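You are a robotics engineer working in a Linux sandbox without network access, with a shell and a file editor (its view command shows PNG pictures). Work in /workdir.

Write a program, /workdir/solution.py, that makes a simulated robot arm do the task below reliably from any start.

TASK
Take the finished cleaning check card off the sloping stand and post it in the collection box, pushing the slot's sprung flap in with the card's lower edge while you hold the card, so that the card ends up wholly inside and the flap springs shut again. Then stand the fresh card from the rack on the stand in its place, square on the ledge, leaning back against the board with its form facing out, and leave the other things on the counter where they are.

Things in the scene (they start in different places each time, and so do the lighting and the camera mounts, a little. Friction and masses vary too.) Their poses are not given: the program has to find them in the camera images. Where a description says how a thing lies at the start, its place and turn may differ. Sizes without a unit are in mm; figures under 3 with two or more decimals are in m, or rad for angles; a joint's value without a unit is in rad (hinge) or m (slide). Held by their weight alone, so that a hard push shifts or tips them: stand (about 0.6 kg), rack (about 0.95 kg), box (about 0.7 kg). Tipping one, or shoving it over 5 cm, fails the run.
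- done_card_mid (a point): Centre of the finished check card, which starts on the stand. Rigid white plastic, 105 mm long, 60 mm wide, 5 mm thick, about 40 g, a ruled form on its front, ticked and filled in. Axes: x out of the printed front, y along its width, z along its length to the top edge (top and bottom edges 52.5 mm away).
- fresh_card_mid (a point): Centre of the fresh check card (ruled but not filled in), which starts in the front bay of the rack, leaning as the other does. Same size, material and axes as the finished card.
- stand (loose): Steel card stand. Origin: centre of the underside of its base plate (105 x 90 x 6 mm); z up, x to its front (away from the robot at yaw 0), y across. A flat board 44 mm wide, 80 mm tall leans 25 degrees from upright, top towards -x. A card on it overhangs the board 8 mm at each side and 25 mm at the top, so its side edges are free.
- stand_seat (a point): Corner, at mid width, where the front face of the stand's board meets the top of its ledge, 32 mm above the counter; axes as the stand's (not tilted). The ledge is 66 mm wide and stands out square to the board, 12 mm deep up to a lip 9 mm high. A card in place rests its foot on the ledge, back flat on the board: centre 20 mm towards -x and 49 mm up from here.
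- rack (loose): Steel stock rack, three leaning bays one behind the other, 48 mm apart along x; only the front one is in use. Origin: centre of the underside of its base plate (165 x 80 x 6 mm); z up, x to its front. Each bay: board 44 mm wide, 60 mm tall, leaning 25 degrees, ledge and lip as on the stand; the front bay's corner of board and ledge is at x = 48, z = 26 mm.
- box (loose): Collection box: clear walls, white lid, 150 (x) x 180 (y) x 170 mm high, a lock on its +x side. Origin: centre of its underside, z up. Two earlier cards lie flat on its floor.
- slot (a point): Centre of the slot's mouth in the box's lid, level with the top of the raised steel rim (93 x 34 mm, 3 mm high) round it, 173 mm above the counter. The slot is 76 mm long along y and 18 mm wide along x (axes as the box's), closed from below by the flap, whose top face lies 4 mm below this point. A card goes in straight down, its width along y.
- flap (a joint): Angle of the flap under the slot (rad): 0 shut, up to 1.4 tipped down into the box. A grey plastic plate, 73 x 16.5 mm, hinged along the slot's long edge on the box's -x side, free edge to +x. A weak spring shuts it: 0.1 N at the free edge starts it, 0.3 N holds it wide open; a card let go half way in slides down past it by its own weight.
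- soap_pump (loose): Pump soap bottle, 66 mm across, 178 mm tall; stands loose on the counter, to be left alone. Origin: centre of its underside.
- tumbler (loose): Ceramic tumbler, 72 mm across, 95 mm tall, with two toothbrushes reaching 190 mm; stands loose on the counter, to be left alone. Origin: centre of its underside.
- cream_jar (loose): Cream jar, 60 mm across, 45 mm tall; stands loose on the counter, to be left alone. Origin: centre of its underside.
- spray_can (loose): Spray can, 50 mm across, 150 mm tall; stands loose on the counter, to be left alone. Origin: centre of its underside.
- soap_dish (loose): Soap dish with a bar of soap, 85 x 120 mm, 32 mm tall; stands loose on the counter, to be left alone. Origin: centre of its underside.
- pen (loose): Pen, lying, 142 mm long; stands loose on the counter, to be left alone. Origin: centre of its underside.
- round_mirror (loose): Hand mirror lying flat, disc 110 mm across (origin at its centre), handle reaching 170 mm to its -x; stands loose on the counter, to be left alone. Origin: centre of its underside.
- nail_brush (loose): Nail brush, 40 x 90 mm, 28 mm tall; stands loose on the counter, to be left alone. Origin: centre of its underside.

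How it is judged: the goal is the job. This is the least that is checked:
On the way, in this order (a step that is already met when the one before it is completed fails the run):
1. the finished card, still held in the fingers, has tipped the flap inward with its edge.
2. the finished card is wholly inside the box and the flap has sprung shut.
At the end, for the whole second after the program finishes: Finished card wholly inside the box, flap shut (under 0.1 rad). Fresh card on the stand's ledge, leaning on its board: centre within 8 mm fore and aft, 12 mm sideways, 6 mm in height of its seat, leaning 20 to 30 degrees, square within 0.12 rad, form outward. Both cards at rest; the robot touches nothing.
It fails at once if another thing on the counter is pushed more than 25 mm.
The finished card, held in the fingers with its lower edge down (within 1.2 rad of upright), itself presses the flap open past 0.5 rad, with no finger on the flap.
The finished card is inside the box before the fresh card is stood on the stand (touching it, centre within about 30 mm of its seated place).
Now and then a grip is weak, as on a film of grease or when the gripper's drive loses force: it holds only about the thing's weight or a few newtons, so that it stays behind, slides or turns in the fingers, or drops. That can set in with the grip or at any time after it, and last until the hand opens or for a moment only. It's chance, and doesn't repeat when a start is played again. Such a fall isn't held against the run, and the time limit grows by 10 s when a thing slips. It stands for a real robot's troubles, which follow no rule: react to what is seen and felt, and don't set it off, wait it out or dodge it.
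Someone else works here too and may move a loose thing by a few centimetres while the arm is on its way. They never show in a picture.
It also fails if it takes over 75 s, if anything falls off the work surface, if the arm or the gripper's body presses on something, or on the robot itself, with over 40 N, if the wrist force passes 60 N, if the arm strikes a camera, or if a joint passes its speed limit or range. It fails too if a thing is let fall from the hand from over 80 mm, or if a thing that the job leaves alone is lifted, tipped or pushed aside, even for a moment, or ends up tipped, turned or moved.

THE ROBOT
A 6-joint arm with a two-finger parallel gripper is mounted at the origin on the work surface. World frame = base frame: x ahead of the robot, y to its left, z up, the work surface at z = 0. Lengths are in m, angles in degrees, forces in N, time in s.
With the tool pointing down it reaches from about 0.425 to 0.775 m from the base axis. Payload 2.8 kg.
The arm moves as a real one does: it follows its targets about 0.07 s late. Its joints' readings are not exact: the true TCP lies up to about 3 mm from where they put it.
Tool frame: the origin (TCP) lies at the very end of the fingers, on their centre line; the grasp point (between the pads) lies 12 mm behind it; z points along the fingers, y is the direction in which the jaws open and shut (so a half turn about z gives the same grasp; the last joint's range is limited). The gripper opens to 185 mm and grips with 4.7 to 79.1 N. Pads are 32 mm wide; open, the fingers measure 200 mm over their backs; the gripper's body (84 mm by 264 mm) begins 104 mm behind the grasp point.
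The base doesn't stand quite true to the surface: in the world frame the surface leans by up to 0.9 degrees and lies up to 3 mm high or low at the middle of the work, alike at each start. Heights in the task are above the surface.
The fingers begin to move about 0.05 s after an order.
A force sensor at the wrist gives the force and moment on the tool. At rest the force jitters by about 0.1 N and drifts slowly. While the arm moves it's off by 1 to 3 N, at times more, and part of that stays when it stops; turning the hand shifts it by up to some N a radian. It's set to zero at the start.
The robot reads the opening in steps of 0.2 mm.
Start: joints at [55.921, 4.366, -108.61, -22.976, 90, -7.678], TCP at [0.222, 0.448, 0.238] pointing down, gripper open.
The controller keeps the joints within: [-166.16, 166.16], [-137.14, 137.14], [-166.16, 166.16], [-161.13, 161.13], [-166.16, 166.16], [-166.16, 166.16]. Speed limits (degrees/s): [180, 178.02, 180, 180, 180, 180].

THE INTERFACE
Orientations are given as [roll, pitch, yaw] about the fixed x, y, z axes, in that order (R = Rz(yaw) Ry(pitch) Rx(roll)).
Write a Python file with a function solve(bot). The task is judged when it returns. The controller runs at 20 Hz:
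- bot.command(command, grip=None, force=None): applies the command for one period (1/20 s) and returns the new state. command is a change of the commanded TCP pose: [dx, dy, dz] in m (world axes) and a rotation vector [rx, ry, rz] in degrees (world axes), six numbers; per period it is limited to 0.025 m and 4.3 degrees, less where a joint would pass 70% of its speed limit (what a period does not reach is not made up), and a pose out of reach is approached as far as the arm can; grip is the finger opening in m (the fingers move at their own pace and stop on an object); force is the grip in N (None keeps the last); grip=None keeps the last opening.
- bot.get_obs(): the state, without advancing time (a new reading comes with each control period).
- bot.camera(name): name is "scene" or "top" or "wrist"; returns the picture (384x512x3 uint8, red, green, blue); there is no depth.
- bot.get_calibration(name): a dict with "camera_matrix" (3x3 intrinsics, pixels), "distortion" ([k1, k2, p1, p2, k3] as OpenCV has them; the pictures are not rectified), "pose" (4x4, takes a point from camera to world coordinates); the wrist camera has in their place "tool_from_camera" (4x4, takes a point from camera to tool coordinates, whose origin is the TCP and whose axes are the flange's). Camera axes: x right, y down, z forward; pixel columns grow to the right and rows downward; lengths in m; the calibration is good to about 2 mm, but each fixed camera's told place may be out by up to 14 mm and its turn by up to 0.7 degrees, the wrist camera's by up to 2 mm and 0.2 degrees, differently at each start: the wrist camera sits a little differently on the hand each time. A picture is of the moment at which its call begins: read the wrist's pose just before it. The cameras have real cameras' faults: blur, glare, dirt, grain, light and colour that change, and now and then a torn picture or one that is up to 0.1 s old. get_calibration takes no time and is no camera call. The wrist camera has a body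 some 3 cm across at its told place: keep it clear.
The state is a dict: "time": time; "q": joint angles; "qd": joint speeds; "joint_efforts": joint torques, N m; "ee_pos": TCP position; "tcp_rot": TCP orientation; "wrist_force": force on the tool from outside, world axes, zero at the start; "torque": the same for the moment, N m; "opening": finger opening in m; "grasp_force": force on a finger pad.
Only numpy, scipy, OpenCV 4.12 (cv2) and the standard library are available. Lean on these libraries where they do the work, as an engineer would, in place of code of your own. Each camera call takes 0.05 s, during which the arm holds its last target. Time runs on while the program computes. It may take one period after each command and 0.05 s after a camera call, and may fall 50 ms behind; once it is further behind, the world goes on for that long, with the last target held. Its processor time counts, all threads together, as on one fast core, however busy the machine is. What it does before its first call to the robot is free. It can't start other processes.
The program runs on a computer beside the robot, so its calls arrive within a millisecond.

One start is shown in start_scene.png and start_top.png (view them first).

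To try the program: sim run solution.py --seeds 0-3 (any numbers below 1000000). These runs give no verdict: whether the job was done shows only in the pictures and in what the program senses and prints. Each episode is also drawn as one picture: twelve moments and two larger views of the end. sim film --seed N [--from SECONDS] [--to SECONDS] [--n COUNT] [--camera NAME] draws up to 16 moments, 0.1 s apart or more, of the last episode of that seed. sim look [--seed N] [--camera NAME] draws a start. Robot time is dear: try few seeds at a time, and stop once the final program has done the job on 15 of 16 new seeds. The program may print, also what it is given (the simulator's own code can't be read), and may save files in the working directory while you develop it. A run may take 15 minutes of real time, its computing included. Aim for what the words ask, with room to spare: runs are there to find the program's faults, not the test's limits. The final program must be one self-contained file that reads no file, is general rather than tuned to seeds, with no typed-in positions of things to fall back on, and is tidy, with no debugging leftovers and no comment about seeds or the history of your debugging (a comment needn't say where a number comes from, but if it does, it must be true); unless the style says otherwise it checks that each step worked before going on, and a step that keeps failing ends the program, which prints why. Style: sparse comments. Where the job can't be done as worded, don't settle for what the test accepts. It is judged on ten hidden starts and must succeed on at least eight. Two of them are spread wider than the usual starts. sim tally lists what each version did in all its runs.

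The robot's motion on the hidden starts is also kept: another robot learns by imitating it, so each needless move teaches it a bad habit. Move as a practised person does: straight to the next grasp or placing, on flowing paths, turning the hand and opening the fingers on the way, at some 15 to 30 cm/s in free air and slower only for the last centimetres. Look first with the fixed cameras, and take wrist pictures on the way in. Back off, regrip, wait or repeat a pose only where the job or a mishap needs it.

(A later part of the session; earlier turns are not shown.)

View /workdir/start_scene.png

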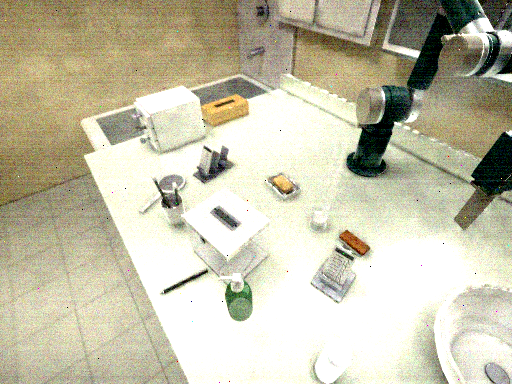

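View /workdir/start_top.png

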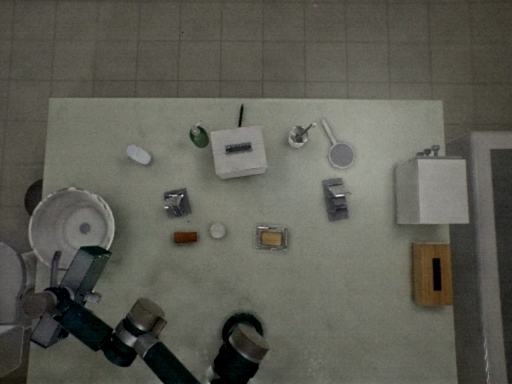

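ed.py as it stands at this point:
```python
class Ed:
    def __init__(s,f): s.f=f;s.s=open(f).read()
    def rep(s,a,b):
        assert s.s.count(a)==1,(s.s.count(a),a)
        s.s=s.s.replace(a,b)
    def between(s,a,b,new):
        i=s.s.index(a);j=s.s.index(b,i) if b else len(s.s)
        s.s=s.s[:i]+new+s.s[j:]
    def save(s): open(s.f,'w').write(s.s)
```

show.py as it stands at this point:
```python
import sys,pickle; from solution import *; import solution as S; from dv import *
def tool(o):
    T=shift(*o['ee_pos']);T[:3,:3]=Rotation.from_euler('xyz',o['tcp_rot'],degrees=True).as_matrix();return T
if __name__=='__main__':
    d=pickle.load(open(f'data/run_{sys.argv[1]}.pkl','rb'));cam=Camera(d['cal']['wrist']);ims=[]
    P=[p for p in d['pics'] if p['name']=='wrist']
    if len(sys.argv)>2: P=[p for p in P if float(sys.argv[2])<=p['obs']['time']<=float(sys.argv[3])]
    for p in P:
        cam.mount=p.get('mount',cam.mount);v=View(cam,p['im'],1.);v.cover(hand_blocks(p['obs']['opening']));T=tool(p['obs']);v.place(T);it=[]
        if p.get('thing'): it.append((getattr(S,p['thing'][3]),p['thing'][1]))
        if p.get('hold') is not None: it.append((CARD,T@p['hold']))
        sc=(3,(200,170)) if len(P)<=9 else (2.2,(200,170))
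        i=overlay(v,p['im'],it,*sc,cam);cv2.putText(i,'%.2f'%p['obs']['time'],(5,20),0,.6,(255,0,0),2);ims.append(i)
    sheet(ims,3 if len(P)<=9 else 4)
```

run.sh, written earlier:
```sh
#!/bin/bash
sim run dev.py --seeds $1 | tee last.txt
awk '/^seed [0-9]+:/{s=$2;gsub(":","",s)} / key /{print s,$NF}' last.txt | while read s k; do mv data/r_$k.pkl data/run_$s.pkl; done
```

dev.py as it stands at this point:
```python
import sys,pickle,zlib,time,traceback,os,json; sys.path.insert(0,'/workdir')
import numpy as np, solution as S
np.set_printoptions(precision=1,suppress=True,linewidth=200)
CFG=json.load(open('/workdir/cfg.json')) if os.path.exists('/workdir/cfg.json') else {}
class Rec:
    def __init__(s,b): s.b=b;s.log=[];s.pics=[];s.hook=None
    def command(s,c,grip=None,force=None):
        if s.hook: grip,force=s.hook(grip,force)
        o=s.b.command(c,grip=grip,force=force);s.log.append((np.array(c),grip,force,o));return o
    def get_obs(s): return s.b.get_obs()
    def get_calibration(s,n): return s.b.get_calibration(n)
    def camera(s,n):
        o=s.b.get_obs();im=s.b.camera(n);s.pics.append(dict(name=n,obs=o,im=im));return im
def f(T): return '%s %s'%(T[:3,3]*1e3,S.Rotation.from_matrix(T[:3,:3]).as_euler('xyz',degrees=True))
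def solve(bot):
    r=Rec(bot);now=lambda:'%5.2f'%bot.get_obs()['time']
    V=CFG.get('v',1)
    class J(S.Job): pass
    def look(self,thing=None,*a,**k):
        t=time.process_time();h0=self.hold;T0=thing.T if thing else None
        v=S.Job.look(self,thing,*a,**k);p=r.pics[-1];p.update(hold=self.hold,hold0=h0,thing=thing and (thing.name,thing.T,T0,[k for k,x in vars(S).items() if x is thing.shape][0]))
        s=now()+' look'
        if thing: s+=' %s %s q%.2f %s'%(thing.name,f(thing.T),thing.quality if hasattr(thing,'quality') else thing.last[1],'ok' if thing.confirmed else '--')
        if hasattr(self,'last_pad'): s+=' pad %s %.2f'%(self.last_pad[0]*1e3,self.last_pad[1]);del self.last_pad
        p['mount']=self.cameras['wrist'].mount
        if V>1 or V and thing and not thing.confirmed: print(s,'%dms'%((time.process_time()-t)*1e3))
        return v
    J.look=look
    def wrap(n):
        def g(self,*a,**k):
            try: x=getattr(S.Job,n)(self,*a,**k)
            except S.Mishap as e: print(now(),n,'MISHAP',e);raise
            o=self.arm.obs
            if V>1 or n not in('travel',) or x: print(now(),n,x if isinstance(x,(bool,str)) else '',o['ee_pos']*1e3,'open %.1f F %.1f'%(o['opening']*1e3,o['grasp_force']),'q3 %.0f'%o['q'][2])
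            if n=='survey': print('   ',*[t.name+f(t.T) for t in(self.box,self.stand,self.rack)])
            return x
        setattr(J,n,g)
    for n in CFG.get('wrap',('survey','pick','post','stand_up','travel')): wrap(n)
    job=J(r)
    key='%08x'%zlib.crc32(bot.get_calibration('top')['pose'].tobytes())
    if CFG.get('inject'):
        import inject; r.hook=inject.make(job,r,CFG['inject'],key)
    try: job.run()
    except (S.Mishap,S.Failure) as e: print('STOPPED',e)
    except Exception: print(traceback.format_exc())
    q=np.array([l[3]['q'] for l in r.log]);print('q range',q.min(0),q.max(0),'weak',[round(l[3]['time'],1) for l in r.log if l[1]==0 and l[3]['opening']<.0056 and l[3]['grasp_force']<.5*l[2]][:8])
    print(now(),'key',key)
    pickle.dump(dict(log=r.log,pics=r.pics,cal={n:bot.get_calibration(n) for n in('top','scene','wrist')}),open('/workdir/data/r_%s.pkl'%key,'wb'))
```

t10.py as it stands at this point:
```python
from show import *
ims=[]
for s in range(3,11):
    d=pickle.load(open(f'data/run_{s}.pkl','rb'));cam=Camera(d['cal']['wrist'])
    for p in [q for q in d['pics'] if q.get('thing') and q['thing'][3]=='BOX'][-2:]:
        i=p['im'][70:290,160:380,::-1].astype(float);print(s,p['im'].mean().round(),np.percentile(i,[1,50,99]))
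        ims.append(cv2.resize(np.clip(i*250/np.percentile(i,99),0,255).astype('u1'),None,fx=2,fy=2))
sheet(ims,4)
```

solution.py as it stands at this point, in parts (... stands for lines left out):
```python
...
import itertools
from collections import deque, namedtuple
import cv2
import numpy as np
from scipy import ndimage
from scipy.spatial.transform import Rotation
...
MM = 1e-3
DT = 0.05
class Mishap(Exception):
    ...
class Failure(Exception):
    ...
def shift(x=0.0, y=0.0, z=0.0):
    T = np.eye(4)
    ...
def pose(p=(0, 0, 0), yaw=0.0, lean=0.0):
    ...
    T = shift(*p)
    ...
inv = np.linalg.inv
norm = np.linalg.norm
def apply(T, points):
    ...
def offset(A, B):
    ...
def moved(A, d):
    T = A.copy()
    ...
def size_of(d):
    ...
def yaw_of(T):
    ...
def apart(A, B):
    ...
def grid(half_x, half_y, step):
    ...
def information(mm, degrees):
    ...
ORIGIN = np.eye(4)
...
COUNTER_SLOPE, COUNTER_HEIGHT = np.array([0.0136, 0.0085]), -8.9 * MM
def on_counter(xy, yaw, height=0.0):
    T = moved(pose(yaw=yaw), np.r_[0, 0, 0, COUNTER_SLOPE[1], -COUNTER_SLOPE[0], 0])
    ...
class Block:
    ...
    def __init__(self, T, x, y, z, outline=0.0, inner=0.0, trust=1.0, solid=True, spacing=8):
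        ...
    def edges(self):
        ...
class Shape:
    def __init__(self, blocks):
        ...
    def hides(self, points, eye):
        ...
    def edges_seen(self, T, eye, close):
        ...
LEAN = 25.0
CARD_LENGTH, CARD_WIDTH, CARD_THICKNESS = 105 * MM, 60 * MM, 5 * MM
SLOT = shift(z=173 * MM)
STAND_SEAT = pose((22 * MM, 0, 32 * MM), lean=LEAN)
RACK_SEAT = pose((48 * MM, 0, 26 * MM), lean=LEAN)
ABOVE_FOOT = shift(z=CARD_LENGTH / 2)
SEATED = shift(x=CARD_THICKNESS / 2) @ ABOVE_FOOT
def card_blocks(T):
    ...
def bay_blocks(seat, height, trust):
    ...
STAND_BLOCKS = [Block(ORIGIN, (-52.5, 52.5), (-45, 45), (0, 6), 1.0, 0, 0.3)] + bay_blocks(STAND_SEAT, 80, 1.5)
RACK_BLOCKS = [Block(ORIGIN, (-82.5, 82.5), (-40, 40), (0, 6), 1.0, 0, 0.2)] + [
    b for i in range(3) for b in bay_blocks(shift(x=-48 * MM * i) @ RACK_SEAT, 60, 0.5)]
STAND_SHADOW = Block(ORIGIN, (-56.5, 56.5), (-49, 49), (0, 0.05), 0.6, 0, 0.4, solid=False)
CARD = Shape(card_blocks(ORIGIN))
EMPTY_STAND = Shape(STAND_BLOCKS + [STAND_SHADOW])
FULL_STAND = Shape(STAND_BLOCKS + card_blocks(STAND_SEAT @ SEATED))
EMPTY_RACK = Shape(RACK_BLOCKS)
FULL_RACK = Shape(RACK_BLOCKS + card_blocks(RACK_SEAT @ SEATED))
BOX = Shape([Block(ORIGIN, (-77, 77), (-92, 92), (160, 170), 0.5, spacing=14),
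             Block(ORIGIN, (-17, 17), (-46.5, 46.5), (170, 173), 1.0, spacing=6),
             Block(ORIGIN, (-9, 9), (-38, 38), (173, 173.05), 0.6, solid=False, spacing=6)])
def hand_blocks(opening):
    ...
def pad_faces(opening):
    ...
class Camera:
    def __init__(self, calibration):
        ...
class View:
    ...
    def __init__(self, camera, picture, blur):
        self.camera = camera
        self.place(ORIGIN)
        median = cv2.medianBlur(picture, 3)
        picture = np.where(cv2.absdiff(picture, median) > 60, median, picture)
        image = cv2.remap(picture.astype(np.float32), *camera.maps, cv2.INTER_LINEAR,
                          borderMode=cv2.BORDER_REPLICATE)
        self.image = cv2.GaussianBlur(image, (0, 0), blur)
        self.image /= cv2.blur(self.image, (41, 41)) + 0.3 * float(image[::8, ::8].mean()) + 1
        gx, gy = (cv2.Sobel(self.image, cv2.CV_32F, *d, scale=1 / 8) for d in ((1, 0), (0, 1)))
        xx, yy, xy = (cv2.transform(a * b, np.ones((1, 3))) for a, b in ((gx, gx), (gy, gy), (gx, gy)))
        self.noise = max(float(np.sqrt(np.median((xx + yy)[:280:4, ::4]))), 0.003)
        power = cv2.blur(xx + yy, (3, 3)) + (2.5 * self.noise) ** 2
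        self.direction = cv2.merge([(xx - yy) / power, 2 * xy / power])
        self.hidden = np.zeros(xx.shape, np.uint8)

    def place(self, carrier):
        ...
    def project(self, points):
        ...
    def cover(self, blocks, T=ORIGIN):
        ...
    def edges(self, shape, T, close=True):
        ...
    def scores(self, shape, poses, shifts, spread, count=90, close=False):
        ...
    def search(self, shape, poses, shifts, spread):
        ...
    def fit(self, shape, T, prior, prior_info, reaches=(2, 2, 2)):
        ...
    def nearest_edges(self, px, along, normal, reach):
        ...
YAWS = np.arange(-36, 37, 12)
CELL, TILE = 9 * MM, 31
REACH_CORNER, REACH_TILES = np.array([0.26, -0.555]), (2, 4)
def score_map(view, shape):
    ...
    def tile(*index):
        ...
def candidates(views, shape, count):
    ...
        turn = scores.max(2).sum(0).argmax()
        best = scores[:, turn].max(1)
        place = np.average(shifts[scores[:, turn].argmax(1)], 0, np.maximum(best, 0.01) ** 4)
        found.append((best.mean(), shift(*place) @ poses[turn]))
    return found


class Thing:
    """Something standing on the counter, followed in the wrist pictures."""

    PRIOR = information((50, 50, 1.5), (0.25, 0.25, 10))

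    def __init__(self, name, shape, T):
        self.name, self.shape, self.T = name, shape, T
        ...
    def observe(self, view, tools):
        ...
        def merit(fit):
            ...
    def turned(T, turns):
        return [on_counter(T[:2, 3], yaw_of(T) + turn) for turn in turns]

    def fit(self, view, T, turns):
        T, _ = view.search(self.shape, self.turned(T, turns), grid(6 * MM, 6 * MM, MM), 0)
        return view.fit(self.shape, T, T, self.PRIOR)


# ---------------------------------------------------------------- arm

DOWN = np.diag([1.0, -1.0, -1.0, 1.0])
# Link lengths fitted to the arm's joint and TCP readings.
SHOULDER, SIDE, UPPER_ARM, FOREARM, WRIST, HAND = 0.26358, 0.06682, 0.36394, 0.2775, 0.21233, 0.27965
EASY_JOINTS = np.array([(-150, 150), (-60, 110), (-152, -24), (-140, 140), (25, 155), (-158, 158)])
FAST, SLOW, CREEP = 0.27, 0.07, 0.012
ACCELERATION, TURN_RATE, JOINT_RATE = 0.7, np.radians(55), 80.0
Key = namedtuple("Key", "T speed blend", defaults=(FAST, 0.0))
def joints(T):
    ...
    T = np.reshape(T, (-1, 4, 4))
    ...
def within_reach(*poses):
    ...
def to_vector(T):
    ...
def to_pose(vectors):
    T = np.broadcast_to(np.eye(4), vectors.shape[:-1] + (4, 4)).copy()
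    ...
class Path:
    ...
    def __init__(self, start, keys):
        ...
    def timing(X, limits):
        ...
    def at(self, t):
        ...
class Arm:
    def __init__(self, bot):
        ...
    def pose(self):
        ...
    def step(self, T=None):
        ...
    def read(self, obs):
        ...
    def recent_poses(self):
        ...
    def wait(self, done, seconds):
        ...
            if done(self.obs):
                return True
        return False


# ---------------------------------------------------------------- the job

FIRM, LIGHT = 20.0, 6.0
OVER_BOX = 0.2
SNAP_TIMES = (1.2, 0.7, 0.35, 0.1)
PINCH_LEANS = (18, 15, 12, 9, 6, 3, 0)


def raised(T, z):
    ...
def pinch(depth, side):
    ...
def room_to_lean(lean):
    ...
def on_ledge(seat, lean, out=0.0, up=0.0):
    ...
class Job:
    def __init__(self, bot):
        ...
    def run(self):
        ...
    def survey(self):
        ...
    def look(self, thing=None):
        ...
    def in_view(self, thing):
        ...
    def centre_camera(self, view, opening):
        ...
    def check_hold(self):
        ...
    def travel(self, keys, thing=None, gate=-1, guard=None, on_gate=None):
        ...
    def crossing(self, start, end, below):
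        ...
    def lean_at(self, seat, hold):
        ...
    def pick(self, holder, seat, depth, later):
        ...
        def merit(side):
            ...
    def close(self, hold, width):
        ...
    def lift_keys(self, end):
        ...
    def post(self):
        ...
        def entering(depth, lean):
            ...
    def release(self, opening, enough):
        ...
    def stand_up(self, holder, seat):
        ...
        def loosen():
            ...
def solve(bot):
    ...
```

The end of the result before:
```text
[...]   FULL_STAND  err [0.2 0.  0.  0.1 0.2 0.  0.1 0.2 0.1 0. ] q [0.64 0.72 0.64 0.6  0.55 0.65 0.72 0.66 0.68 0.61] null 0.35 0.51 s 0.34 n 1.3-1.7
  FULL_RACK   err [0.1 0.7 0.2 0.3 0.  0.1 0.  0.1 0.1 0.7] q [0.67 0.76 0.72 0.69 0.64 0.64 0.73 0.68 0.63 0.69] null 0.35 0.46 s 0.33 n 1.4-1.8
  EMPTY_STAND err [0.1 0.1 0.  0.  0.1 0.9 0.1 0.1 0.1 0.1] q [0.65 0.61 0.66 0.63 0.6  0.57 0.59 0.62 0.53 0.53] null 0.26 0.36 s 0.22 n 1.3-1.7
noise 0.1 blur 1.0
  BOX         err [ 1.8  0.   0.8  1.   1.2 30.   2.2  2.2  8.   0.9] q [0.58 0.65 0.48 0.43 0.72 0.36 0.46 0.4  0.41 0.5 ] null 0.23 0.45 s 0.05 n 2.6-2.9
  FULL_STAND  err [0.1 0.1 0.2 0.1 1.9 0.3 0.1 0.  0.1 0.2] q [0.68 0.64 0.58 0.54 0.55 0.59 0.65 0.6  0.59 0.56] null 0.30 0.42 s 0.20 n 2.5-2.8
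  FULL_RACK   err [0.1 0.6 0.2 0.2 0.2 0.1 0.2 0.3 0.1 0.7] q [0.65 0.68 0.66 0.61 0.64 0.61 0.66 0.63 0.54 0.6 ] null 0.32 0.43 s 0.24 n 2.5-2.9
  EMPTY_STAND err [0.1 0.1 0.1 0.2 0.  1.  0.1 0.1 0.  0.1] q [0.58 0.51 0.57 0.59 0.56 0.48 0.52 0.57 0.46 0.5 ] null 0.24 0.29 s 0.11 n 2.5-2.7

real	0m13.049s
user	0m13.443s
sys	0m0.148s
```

```bash
cd /workdir; python3 - <<'E'
from ed import Ed
e=Ed('solution.py')
e.between("class Thing:","# ---------------------------------------------------------------- arm",'''Match = namedtuple("Match", "T quality score age")


class Thing:
    """Something standing on the counter, followed in the wrist pictures."""

    PRIOR = information((50, 50, 1.5), (0.25, 0.25, 10))

    def __init__(self, name, shape, T):
        self.name, self.shape, self.T = name, shape, T
        self.doubt, self.quality, self.confirmed = 20 * MM, 0.0, False

    def observe(self, view, tools):
        """tools: the tool's pose now and in the two periods before, as the picture may be late."""
        local = apply(inv(tools[0]), self.T[:3, 3])
        ray = self.T[:3, 3] - (tools[0] @ view.camera.mount)[:3, 3]
        smear = norm(np.cross(apply(tools[1], local) - self.T[:3, 3], ray / norm(ray)))
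        noise = 0.7 * MM + 0.3 * smear
        matches = []
        for age in (2, 1, 0) if smear > MM else (0,):
            view.place(tools[age])
            matches.append(self.match(view, self.T, (0,) if age else (-2, 0, 2), age))
        rough, _ = view.search(self.shape, self.turned(self.T, range(-15, 16, 5)), grid(0.068, 0.068, 4 * MM), 1.2)
        matches.append(self.match(view, rough, (-4, -2, 0, 2, 4), 0))

        def merit(match):
            surprise = min(apart(match.T, self.T) / (3 * np.hypot(self.doubt, noise)), 1)
            return match.quality + match.score - 0.16 * surprise - 0.06 * (match.age > 0)

        best = max(matches, key=merit)
        view.place(tools[best.age])
        jump, found = apart(best.T, self.T), best.quality > 0.4 or best.score > 0.4
        self.quality, self.confirmed = best.quality, found and jump < 4 * MM + 0.3 * smear
        if found:
            doubt = np.hypot(self.doubt, MM) if self.confirmed else max(self.doubt, jump)
            gain = doubt ** 2 / (doubt ** 2 + noise ** 2)
            self.T, self.doubt = moved(self.T, gain * offset(self.T, best.T)), doubt * np.sqrt(1 - gain)

    @staticmethod
    def turned(T, turns):
        return [on_counter(T[:2, 3], yaw_of(T) + turn) for turn in turns]

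    def match(self, view, T, turns, age):
        T, score = view.search(self.shape, self.turned(T, turns), grid(6 * MM, 6 * MM, MM), 0)
        return Match(*view.fit(self.shape, T, T, self.PRIOR), score, age)


class Holder(Thing):
    """The stand or the rack."""

    def __init__(self, name, empty, full, seat, T):
        super().__init__(name, full, T)
        self.empty, self.full, self.local_seat = empty, full, seat

    @property
    def seat(self):
        return self.T @ self.local_seat

    def card_seen(self, view):
        """The pose, in the seat's frame, of a card that leans on this holder, or None."""
        poses = [self.seat @ shift(x=(lean - LEAN) * 1.4 * MM) @ pose(lean=lean - LEAN) @ SEATED for lean in (25, 27, 29)]
        T, score = view.search(CARD, poses, grid(5 * MM, 22 * MM, MM) @ self.T[:3, :3].T, 0)
        T, quality = view.fit(CARD, T, T, information((3, 5, 1), (1, 2, 3)))
        self.last_card = score, quality
        return inv(self.seat) @ T if quality + score > 1.2 else None


''')
e.between("FIRM, LIGHT =",None,'''GRIP_FORCE, SEATING_FORCE, EDGE_FORCE = 20.0, 8.0, 70.0
WIDE_OPEN = 0.185
OVER_BOX = 0.2
SNAP_TIMES = (1.2, 0.7, 0.35, 0.1)
PINCH_LEANS = (16, 13, 10, 7, 4, 0)
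TRIES = 5
HALF_TURN = pose(yaw=180)


def raised(T, z):
    return shift(z=max(z - T[2, 3], 0)) @ T


def pinch(depth, side):
    """The card's pose in the tool's frame when its top lies depth deep between the pads."""
    return inv(pose((0, 0, CARD_LENGTH / 2 - depth), yaw=side) @ DOWN)


def room_to_lean(lean):
    """The opening in which a card may lean on its board while the hand leans less."""
    return 2 * (CARD_LENGTH * np.sin(np.radians(abs(LEAN - lean))) + 12 * MM)


def on_ledge(seat, lean, out=0.0, up=0.0):
    """A card with its foot near a seat's corner."""
    return seat @ shift(CARD_THICKNESS / 2 + out, 0, up) @ pose(lean=lean - LEAN) @ ABOVE_FOOT


def lean_at(seat, hold, leans=PINCH_LEANS):
    """The first of the leans at which the arm can hold a card at a seat, or None."""
    for lean in leans:
        tool = on_ledge(seat, lean) @ inv(hold)
        if within_reach(tool, tool @ shift(z=-0.07), shift(z=0.16) @ tool):
            return lean
    return None


class Job:
    def __init__(self, bot):
        self.bot, self.arm = bot, Arm(bot)
        self.cameras = {name: Camera(bot.get_calibration(name)) for name in ("top", "scene", "wrist")}
        self.box = self.stand = self.rack = None
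        self.pad_views = 0
        self.posted = False
        # The card being dealt with is on a holder, in the hand or lying loose.
        self.holder = self.hold = self.loose = None
        self.held_width, self.backwards, self.last_seen = None, False, None

    def run(self):
        self.survey()
        for _ in range(TRIES):
            try:
                return self.work()
            except Mishap as mishap:
                print(f"Mishap: {mishap}")
                self.regroup()
        raise Failure("too many mishaps")

    def work(self):
        if self.loose is not None:
            self.retrieve()
        leaving = None
        if not self.posted:
            if self.hold is None:
                self.pick(13 * MM, self.rack)
            self.post()
            leaving = self.check_slot
        if self.holder is self.rack or self.backwards:
            self.pick(18 * MM, self.stand, leaving)
        if self.hold is not None:
            self.stand_up(self.stand)
        self.check_stand()

    def survey(self):
        views = [View(self.cameras[name], self.bot.camera(name), 0.8) for name in ("top", "scene")]
        box = candidates(views, BOX, 1)[0][1]
        stands, racks = ([c for c in candidates(views, shape, 4) if apart(c[1], box) > 0.11]
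                         for shape in (FULL_STAND, FULL_RACK))
        pairs = [(s + r, S, R) for s, S in stands for r, R in racks if apart(S, R) > 0.12]
        if not pairs:
            raise Failure("the stand and the rack were not found")
        _, stand, rack = max(pairs, key=lambda pair: pair[0])
        self.box = Thing("box", BOX, box)
        self.stand = Holder("stand", EMPTY_STAND, FULL_STAND, STAND_SEAT, stand)
        self.rack = Holder("rack", EMPTY_RACK, FULL_RACK, RACK_SEAT, rack)
        self.holder = self.stand

    # Looking

    def look(self, thing=None):
        tools, opening = self.arm.recent_poses(), self.arm.obs["opening"]
        view = View(self.cameras["wrist"], self.bot.camera("wrist"), 1.0)
        if self.hold is None and self.pad_views < 4:
            self.centre_camera(view, opening)
        view.cover(hand_blocks(opening))
        if self.hold is not None:
            view.cover(CARD.solids, self.hold)
        view.place(tools[0])
        if thing:
            thing.observe(view, tools)
        return view

    def in_view(self, thing):
        camera = self.cameras["wrist"]
        centre = thing.shape.rows[:, :3].mean(0)
        u, v, w = camera.K @ apply(inv(self.arm.target @ camera.mount) @ thing.T, centre)
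        return 40 < u / w < 470 and 30 < v / w < 255

    def centre_camera(self, view, opening):
        """Correct the wrist camera's sideways place by where it sees the pads."""
        prior = information((1, 3, 1), (0.05, 0.05, 0.05))
        T, quality = view.fit(pad_faces(opening), ORIGIN, ORIGIN, prior, (5, 3, 2))
        if quality > 0.45:
            self.pad_views += 1
            view.camera.mount = shift(y=-T[1, 3] / self.pad_views) @ view.camera.mount
            view.place(ORIGIN)

    def check_hold(self):
        if self.hold is not None:
            self.last_seen = self.arm.pose @ self.hold
            if self.arm.obs["opening"] < self.held_width - 2.5 * MM:
                self.hold = None
                raise Mishap("the card slipped out of the fingers")

    def check_slot(self):
        """The shut flap fills the slot with grey; a card in it or on it would be as white as the lid."""
        view, slot = self.look(self.box), self.box.T @ SLOT

        def brightness(xs):
            points = np.array([(x, y, 0) for x in xs for y in range(-10, 31, 2)]) * MM
            px = view.project(apply(slot, points))[0].astype(np.float32).reshape(len(xs), -1, 2)
            return np.median(cv2.remap(view.plain, px, None, cv2.INTER_LINEAR).mean(2), axis=1)

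        ratio = brightness(range(-5, 6, 2)).max() / brightness((-25, -22, 22, 25)).max()
        self.last_slot = ratio
        if ratio > 0.93:
            self.posted, self.holder = False, None
            raise Mishap("the flap does not look shut")

    def check_stand(self):
        for _ in range(3):
            card = self.stand.card_seen(self.look(self.stand))
            if card is not None:
                error = offset(SEATED, card)
                self.last_error = error
                if (np.abs(error) < (7 * MM, 11 * MM, 6 * MM, 0.1, 0.085, 0.11)).all():
                    return
            self.arm.step()
        raise Mishap("the fresh card does not sit right on the stand")

    # Moving

    def travel(self, keys, thing=None, gate=-1, guard=None, on_gate=None, leaving=None):
        """Follow the keys, bending the way as the pictures correct the place of the thing it leads to.

        The key numbered gate is passed only once that place is confirmed. guard is a key's number
        and a force: beyond that key the force stops the hand, and the result says so.
        """
        arm, path = self.arm, Path(self.arm.target, keys)
        t_gate = path.key_times[gate]
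        t_guard = path.key_times[guard[0]] if guard else np.inf
        t_clear = min(path.key_times[1] if self.hold is not None else 0.8, t_gate - 0.5)
        snaps = [t_gate - s for s in SNAP_TIMES if t_gate - s > t_clear - 0.3] if thing else []
        planned = thing.T if thing else None
        t, rate, waited, passed, forces = -DT, 1.0, 0, False, []
        bent, bending = np.zeros(6), np.zeros(6)
        while t < path.duration or size_of(bending) > 0.2 * MM:
            T = path.at(max(t, t_gate))
            wanted = offset(T, thing.T @ inv(planned) @ T) if thing else np.zeros(6)
            bending += 0.3 * (wanted - bent) - 0.8 * bending
            bending /= max(1, size_of(bending) / (6 * MM))
            bent += bending
            known = not thing or thing.confirmed or (waited > 15 and thing.doubt < 2.5 * MM)
            ready = passed or (known and size_of(wanted - bent) < 3 * MM)
            rate = min(rate + 0.34, 1.0 if ready or snaps else max(t_gate + 0.1 - t, 0) / 0.15)
            t += rate * DT
            snap = bool(snaps) and t >= snaps[0]
            if snap:
                snaps = snaps[1:]
                snap = not snaps or self.in_view(thing)
            elif not (snaps or ready):
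                waited += 1
                if waited > 40:
                    raise Mishap(f"the {thing.name} was not seen where expected")
                snap = waited % 3 == 2 and not thing.confirmed
            glance = leaving is not None and t > 0.35
            # The arm holds its target during a picture, so lead by half a period before it.
            arm.step(moved(path.at(t + 0.5 * rate * DT * (snap or glance)), bent))
            self.check_hold()
            forces.append(arm.obs["wrist_force"])
            if passed and t >= t_guard and norm(forces[-1] - np.median(forces[-12:], axis=0)) > guard[1]:
                arm.step(shift(z=0.5 * MM) @ arm.pose)
                return True
            if glance:
                leaving()
                leaving = None
            elif snap:
                self.look(thing)
            elif ready and not (passed or snaps) and t >= t_gate:
                passed = True
                if on_gate:
                    on_gate()
            t += rate * DT * (snap or glance)
        return False

    def crossing(self, start, end, below):
        """Keys for the way between two poses over the things; below: how far the load hangs."""
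        box = self.box.T
        ends = apply(inv(box), np.array([start[:3, 3], end[:3, 3]]))
        gaps = norm(np.maximum(np.abs(ends[:, :2]) - (0.077, 0.092), 0), axis=1)
        height = box[2, 3] + OVER_BOX + below if apart(start, end) > 0.05 else max(start[2, 3], end[2, 3])
        keys = [Key(raised(T, height), FAST, np.clip(gap, 0.05, 0.15)) for T, gap in zip((start, end), gaps)]
        return keys[1:] if start[2, 3] > height - 0.01 else keys

    def lift_keys(self, end):
        start = self.arm.target
        along = (start @ self.hold)[:3, 2]
        clear = shift(*(0.6 * along * (along[2] > 0.7) + (0, 0, 0.4)) * 14 * MM) @ start
        below = max(T[2, 3] - apply(T @ self.hold, CARD.solids[0].corners)[:, 2].min() for T in (start, end))
        return [Key(clear, 0.055, 0.004)] + self.crossing(clear, end, below)

    def close(self, hold, width):
        arm = self.arm
        arm.grip, self.last_seen = max(width - 15 * MM, 0), arm.pose @ hold
        arm.wait(lambda obs: obs["opening"] < width + MM, 1.0)
        arm.wait(lambda obs: obs["grasp_force"] > 0.6 * arm.force, 0.15)
        if abs(arm.obs["opening"] - width) > 2.5 * MM:
            raise Mishap("the fingers did not close on the card")
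        self.hold, self.held_width = hold, width

    def release(self, opening, enough):
        self.hold, self.arm.grip = None, opening
        if not self.arm.wait(lambda obs: obs["opening"] > enough, 1.0):
            raise Failure("the fingers do not open")

    # The steps

    def pick(self, depth, next_holder, leaving=None):
        """Pinch the card's free top; the closing fingers draw it off the board."""
        arm, holder = self.arm, self.holder
        turn = 180 if self.backwards and self.posted else 0

        def merit(side):
            reached = [lean_at(h.seat, pinch(depth, s)) is not None for h, s in ((holder, side), (next_holder, side + turn))]
            return reached, -abs(np.degrees(to_vector(arm.target)[5]) - side)

        side = max((90, -90), key=merit)
        lean = lean_at(holder.seat, pinch(depth, side))
        if lean is None:
            raise Failure(f"the card on the {holder.name} is out of reach")
        depth = max(depth, CARD_LENGTH * (1 - np.cos(np.radians(LEAN - lean))) + 9 * MM)
        goal = on_ledge(holder.seat, lean, out=0.5 * MM) @ inv(pinch(depth, side))
        gate, near = (goal @ shift(z=-depth - gap) for gap in (12 * MM, 45 * MM))
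        keys = self.crossing(arm.target, near, 0.015) + [Key(near, FAST, 0.015), Key(gate, 0.11), Key(goal, SLOW)]
        arm.grip, arm.force = room_to_lean(lean), GRIP_FORCE
        if self.travel(keys, holder, gate=-2, guard=(-2, 8.0), leaving=leaving):
            raise Mishap("the fingers met something on the way to the card")
        self.close(pinch(depth, side + turn), CARD_THICKNESS)
        self.hold[2, 3] += (inv(arm.pose) @ arm.target)[2, 3]
        holder.shape, self.holder, self.backwards = holder.empty, None, False

    def post(self):
        """Push the card in up to the fingertips, so that it has as little as possible left to fall."""
        arm, slot = self.arm, self.box.T @ SLOT
        foot = self.hold @ inv(ABOVE_FOOT)

        def entering(depth, lean):
            return slot @ pose(lean=lean) @ shift(z=-depth) @ inv(foot)

        lean = next((a for a in range(0, 31, 2) if within_reach(shift(z=0.04) @ entering(0, a))), None)
        if lean is None:
            raise Failure("the slot is out of reach")
        depth = foot[2, 3] - 2 * MM
        last_lean = next((a for a in range(0, lean, 2) if within_reach(entering(depth, a))), lean)
        depth -= 10 * MM * np.sin(np.radians(last_lean))
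        gate = shift(z=8 * MM) @ entering(0, lean)
        keys = self.lift_keys(shift(z=32 * MM) @ gate) + [
            Key(gate, 0.08), Key(entering(8 * MM, lean), 0.05),
            Key(entering(depth - 2.5 * MM, last_lean), 0.15), Key(entering(depth, last_lean), CREEP)]
        stopped = self.travel(keys, self.box, gate=-4, guard=(-4, 7.0))
        if stopped and (inv(self.box.T @ SLOT) @ arm.pose @ foot)[2, 3] > -CARD_LENGTH / 2:
            raise Mishap("the card stuck in the slot")
        self.release(0.05, 0.012)
        self.posted, self.holder = True, self.rack

    def stand_up(self, holder):
        """Lower the card's foot until it is felt on the ledge, then let it lean back."""
        arm, pinched = self.arm, self.held_width == CARD_THICKNESS
        lean = lean_at(holder.seat, self.hold) if pinched else LEAN - 1
        if lean is None:
            raise Failure(f"the {holder.name} is out of reach")
        near, gate, low, goal = (on_ledge(holder.seat, lean, out * MM, up * MM) @ inv(self.hold)
                                 for out, up in ((8, 62), (3, 26), (1, 6), (0, -4)))
        keys = self.lift_keys(near) + [Key(near, FAST, 0.015), Key(gate, 0.11), Key(low, 0.06), Key(goal, 0.02)]

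        def loosen():
            arm.force = SEATING_FORCE if pinched else EDGE_FORCE

        self.travel(keys, holder, gate=-3, guard=(-3, 4.0), on_gate=loosen)
        opening = room_to_lean(lean) if pinched else CARD_WIDTH + 25 * MM
        self.release(opening, opening - 15 * MM)
        holder.shape, self.holder = holder.full, holder
        self.travel([Key(arm.target @ shift(z=-0.06 if pinched else -0.08), 0.2)])

    # Mishaps

    def regroup(self):
        arm = self.arm
        near = (self.holder.seat if self.holder else self.last_seen)[:3, 3]
        arm.grip = WIDE_OPEN
        spin = np.degrees(to_vector(arm.target)[5])
        over = pose((near[0], near[1], 0.26), yaw=spin) @ DOWN
        self.travel([Key(raised(arm.target, 0.24), FAST, 0.03), Key(over)])
        arm.wait(lambda obs: False, 0.6)
        self.look()
        self.travel([Key(shift(y=0.08) @ over)])
        arm.wait(lambda obs: False, 0.3)
        self.look()
        raise Failure("todo")


def solve(bot):
    try:
        Job(bot).run()
    except Failure as reason:
        print(f"Stopped: {reason}")
''')
e.rep("""        self.image = cv2.GaussianBlur(image, (0, 0), blur)
        self.image /= cv2.blur(self.image, (41, 41)) + 0.3 * float(image[::8, ::8].mean()) + 1
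""","""        self.plain = cv2.GaussianBlur(image, (0, 0), blur)
        self.image = self.plain / (cv2.blur(self.plain, (41, 41)) + 0.3 * float(image[::8, ::8].mean()) + 1)
""")
e.save()
e=Ed('dev.py')
e.rep("        if hasattr(self,'last_pad'): s+=' pad %s %.2f'%(self.last_pad[0]*1e3,self.last_pad[1]);del self.last_pad\n","")
e.rep("    q=np.array","    print('slot',getattr(job,'last_slot',None),'card',getattr(job.stand,'last_card',None),'err',getattr(job,'last_error',np.zeros(6))*[1e3,1e3,1e3,57,57,57])\n    r.state=dict(box=job.box.T,stand=job.stand.T,rack=job.rack.T,last=job.last_seen,posted=job.posted)\n    q=np.array")
e.rep("dict(log=r.log,","dict(state=r.state,log=r.log,")
e.rep(",'weak',[round(l[3]['time'],1) for l in r.log if l[1]==0 and l[3]['opening']<.0056 and l[3]['grasp_force']<.5*l[2]][:8])",")")
e.save()
E
cat > inject.py <<'E'
import numpy as np
def make(job,r,cfg,key):
    rng=np.random.default_rng(int(key,16)+cfg.get('salt',0))
    fresh=cfg.get('fresh',rng.random()<.5);lo,hi=cfg.get('range',(.1,3.4 if fresh else 2.8));delay=rng.uniform(lo,hi);st={}
    def hook(grip,force):
        t=job.arm.obs['time']
        if job.hold is not None and job.posted==fresh and 't0' not in st: st['t0']=t;print('INJECT','fresh' if fresh else 'done','%.2f after %.2f'%(delay,t))
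        if 't0' in st and st['t0']+delay<=t<st['t0']+delay+.25 and job.hold is not None: return .0062,force
        return grip,force
    return hook
E
echo '{"inject":{"salt":0},"v":0,"wrap":["stand_up","post"]}' > cfg.json; ./run.sh 11-20 | grep -v "^  printed\|drawn\|q range"; cat > t12.py <<'E'
from show import *
ims=[]
for s in sys.argv[1:]:
    d=pickle.load(open(f'data/run_{s}.pkl','rb'));i=d['pics'][-2]['im'][:300,:,::-1].astype(float)
    i=np.clip(255*(i/np.percentile(i,99))**.8,0,255).astype('u1');cv2.putText(i,s,(5,20),0,.7,(0,0,255),2);ims.append(i)
sheet(ims,3)
E
python3 t12.py {11..20}
```

View /workdir/v.png

```text
seed 11: ran (9.66 s, 0.26 s of it while the program computed)
  peaks (forces smoothed over 0.04 s; joint_speed as a share of its limit): {'wrist_N': 4.55, 'joint_speed': 0.25}
    INJECT done 2.70 after 2.91
     6.01 post MISHAP the card slipped out of the fingers
    Mishap: the card slipped out of the fingers
    STOPPED todo
    slot None card None err [0. 0. 0. 0. 0. 0.]
     8.36 key 599755e3
seed 12: ran (18.75 s, 0.45 s of it while the program computed)
  peaks (forces smoothed over 0.04 s; joint_speed as a share of its limit): {'wrist_N': 4.79, 'joint_speed': 0.44}
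     8.55 post  [523.9 -10.6 174.6] open 16.5 F 0.0 q3 -114
    INJECT fresh 2.75 after 11.50
    14.65 stand_up MISHAP the card slipped out of the fingers
    Mishap: the card slipped out of the fingers
    STOPPED todo
    slot 0.3443761 card None err [0. 0. 0. 0. 0. 0.]
    17.45 key 810b67ed
seed 13: ran (10.1 s, 0.35 s of it while the program computed)
  peaks (forces smoothed over 0.04 s; joint_speed as a share of its limit): {'wrist_N': 4.6, 'joint_speed': 0.43}
    INJECT done 1.98 after 4.45
     6.85 post MISHAP the card slipped out of the fingers
    Mishap: the card slipped out of the fingers
    STOPPED todo
    slot None card None err [0. 0. 0. 0. 0. 0.]
     8.80 key 249a9f47
seed 14: ran (14.97 s, 0.47 s of it while the program computed)
  peaks (forces smoothed over 0.04 s; joint_speed as a share of its limit): {'wrist_N': 5.25, 'joint_speed': 0.44}
     7.62 post  [ 680.8 -107.9  175.5] open 16.5 F 0.0 q3 -76
    INJECT fresh 0.28 after 10.18
    10.88 stand_up MISHAP the card slipped out of the fingers
    Mishap: the card slipped out of the fingers
    STOPPED todo
    slot 0.54520595 card None err [0. 0. 0. 0. 0. 0.]
    13.68 key fff077f8
seed 15: ran (14.35 s, 0.4 s of it while the program computed)
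  peaks (forces smoothed over 0.04 s; joint_speed as a share of its limit): {'wrist_N': 4.71, 'joint_speed': 0.44}
     6.80 post  [504.9   3.5 174.6] open 16.5 F 0.0 q3 -118
    INJECT fresh 0.37 after 9.70
    10.50 stand_up MISHAP the card slipped out of the fingers
    Mishap: the card slipped out of the fingers
    STOPPED todo
    slot 0.5435784 card None err [0. 0. 0. 0. 0. 0.]
    13.05 key dcf4353b
seed 16: ran (16.67 s, 0.37 s of it while the program computed)
  peaks (forces smoothed over 0.04 s; joint_speed as a share of its limit): {'wrist_N': 5.02, 'joint_speed': 0.43}; upsets: ['box was moved 20 mm at 2.5 s']
     8.07 post  [549.   19.9 175.3] open 16.5 F 0.0 q3 -109
    INJECT fresh 1.66 after 10.92
    13.02 stand_up MISHAP the card slipped out of the fingers
    Mishap: the card slipped out of the fingers
    STOPPED todo
    slot 0.5351676 card None err [0. 0. 0. 0. 0. 0.]
    15.37 key 651f7e06
seed 17: ran (16.17 s, 0.42 s of it while the program computed)
  peaks (forces smoothed over 0.04 s; joint_speed as a share of its limit): {'wrist_N': 4.64, 'joint_speed': 0.44}
     7.37 post  [566.9  -8.  175.2] open 16.5 F 0.0 q3 -105
    INJECT fresh 1.87 after 10.22
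    12.52 stand_up MISHAP the card slipped out of the fingers
    Mishap: the card slipped out of the fingers
    STOPPED todo
    slot 0.39761445 card None err [0. 0. 0. 0. 0. 0.]
    14.87 key caffb781
seed 18: ran (8.27 s, 0.53 s of it while the program computed)
  peaks (forces smoothed over 0.04 s; joint_speed as a share of its limit): {'wrist_N': 4.63, 'joint_speed': 0.44}
    INJECT done 0.35 after 3.62
     4.42 post MISHAP the card slipped out of the fingers
    Mishap: the card slipped out of the fingers
    STOPPED todo
    slot None card None err [0. 0. 0. 0. 0. 0.]
     6.97 key c02f7ac4
seed 19: ran (8.15 s, 0.45 s of it while the program computed)
  peaks (forces smoothed over 0.04 s; joint_speed as a share of its limit): {'wrist_N': 19.32, 'joint_speed': 0.31}
     6.00 post MISHAP the card stuck in the slot
    Mishap: the card stuck in the slot
    Traceback (most recent call last):
      File "/workdir/solution.py", line 592, in run
        return self.work()
               ~~~~~~~~~^^
      File "/workdir/solution.py", line 605, in work
        self.post()
        ~~~~~~~~~^^
      File "/workdir/dev.py", line 30, in g
        try: x=getattr(S.Job,n)(self,*a,**k)
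               ~~~~~~~~~~~~~~~~^^^^^^^^^^^^^
      File "/workdir/solution.py", line 821, in post
        raise Mishap("the card stuck in the slot")
    solution.Mishap: the card stuck in the slot
    
    During handling of the above exception, another exception occurred:
    
    Traceback (most recent call last):
      File "/workdir/dev.py", line 42, in solve
        try: job.run()
             ~~~~~~~^^
      File "/workdir/solution.py", line 595, in run
        self.regroup()
        ~~~~~~~~~~~~^^
      File "/workdir/solution.py", line 855, in regroup
        self.travel([Key(shift(y=0.08) @ over)])
        ~~~~~~~~~~~^^^^^^^^^^^^^^^^^^^^^^^^^^^^^
      File "/workdir/solution.py", line 701, in travel
        t_clear = min(path.key_times[1] if self.hold is not None else 0.8, t_gate - 0.5)
                      ~~~~~~~~~~~~~~^^^
    IndexError: index 1 is out of bounds for axis 0 with size 1
    
    slot None card None err [0. 0. 0. 0. 0. 0.]
     6.85 key 4c6de6d4
seed 20: ran (15.16 s, 0.46 s of it while the program computed)
  peaks (forces smoothed over 0.04 s; joint_speed as a share of its limit): {'wrist_N': 4.76, 'joint_speed': 0.5}; upsets: ['box was moved 26 mm at 2.2 s']
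     7.16 post  [441.5   6.6 173.5] open 16.5 F 0.0 q3 -129
    INJECT fresh 0.38 after 10.41
    11.21 stand_up MISHAP the card slipped out of the fingers
    Mishap: the card slipped out of the fingers
    STOPPED todo
    slot 0.24179445 card None err [0. 0. 0. 0. 0. 0.]
    13.86 key dbfa3eaf
10 run
```

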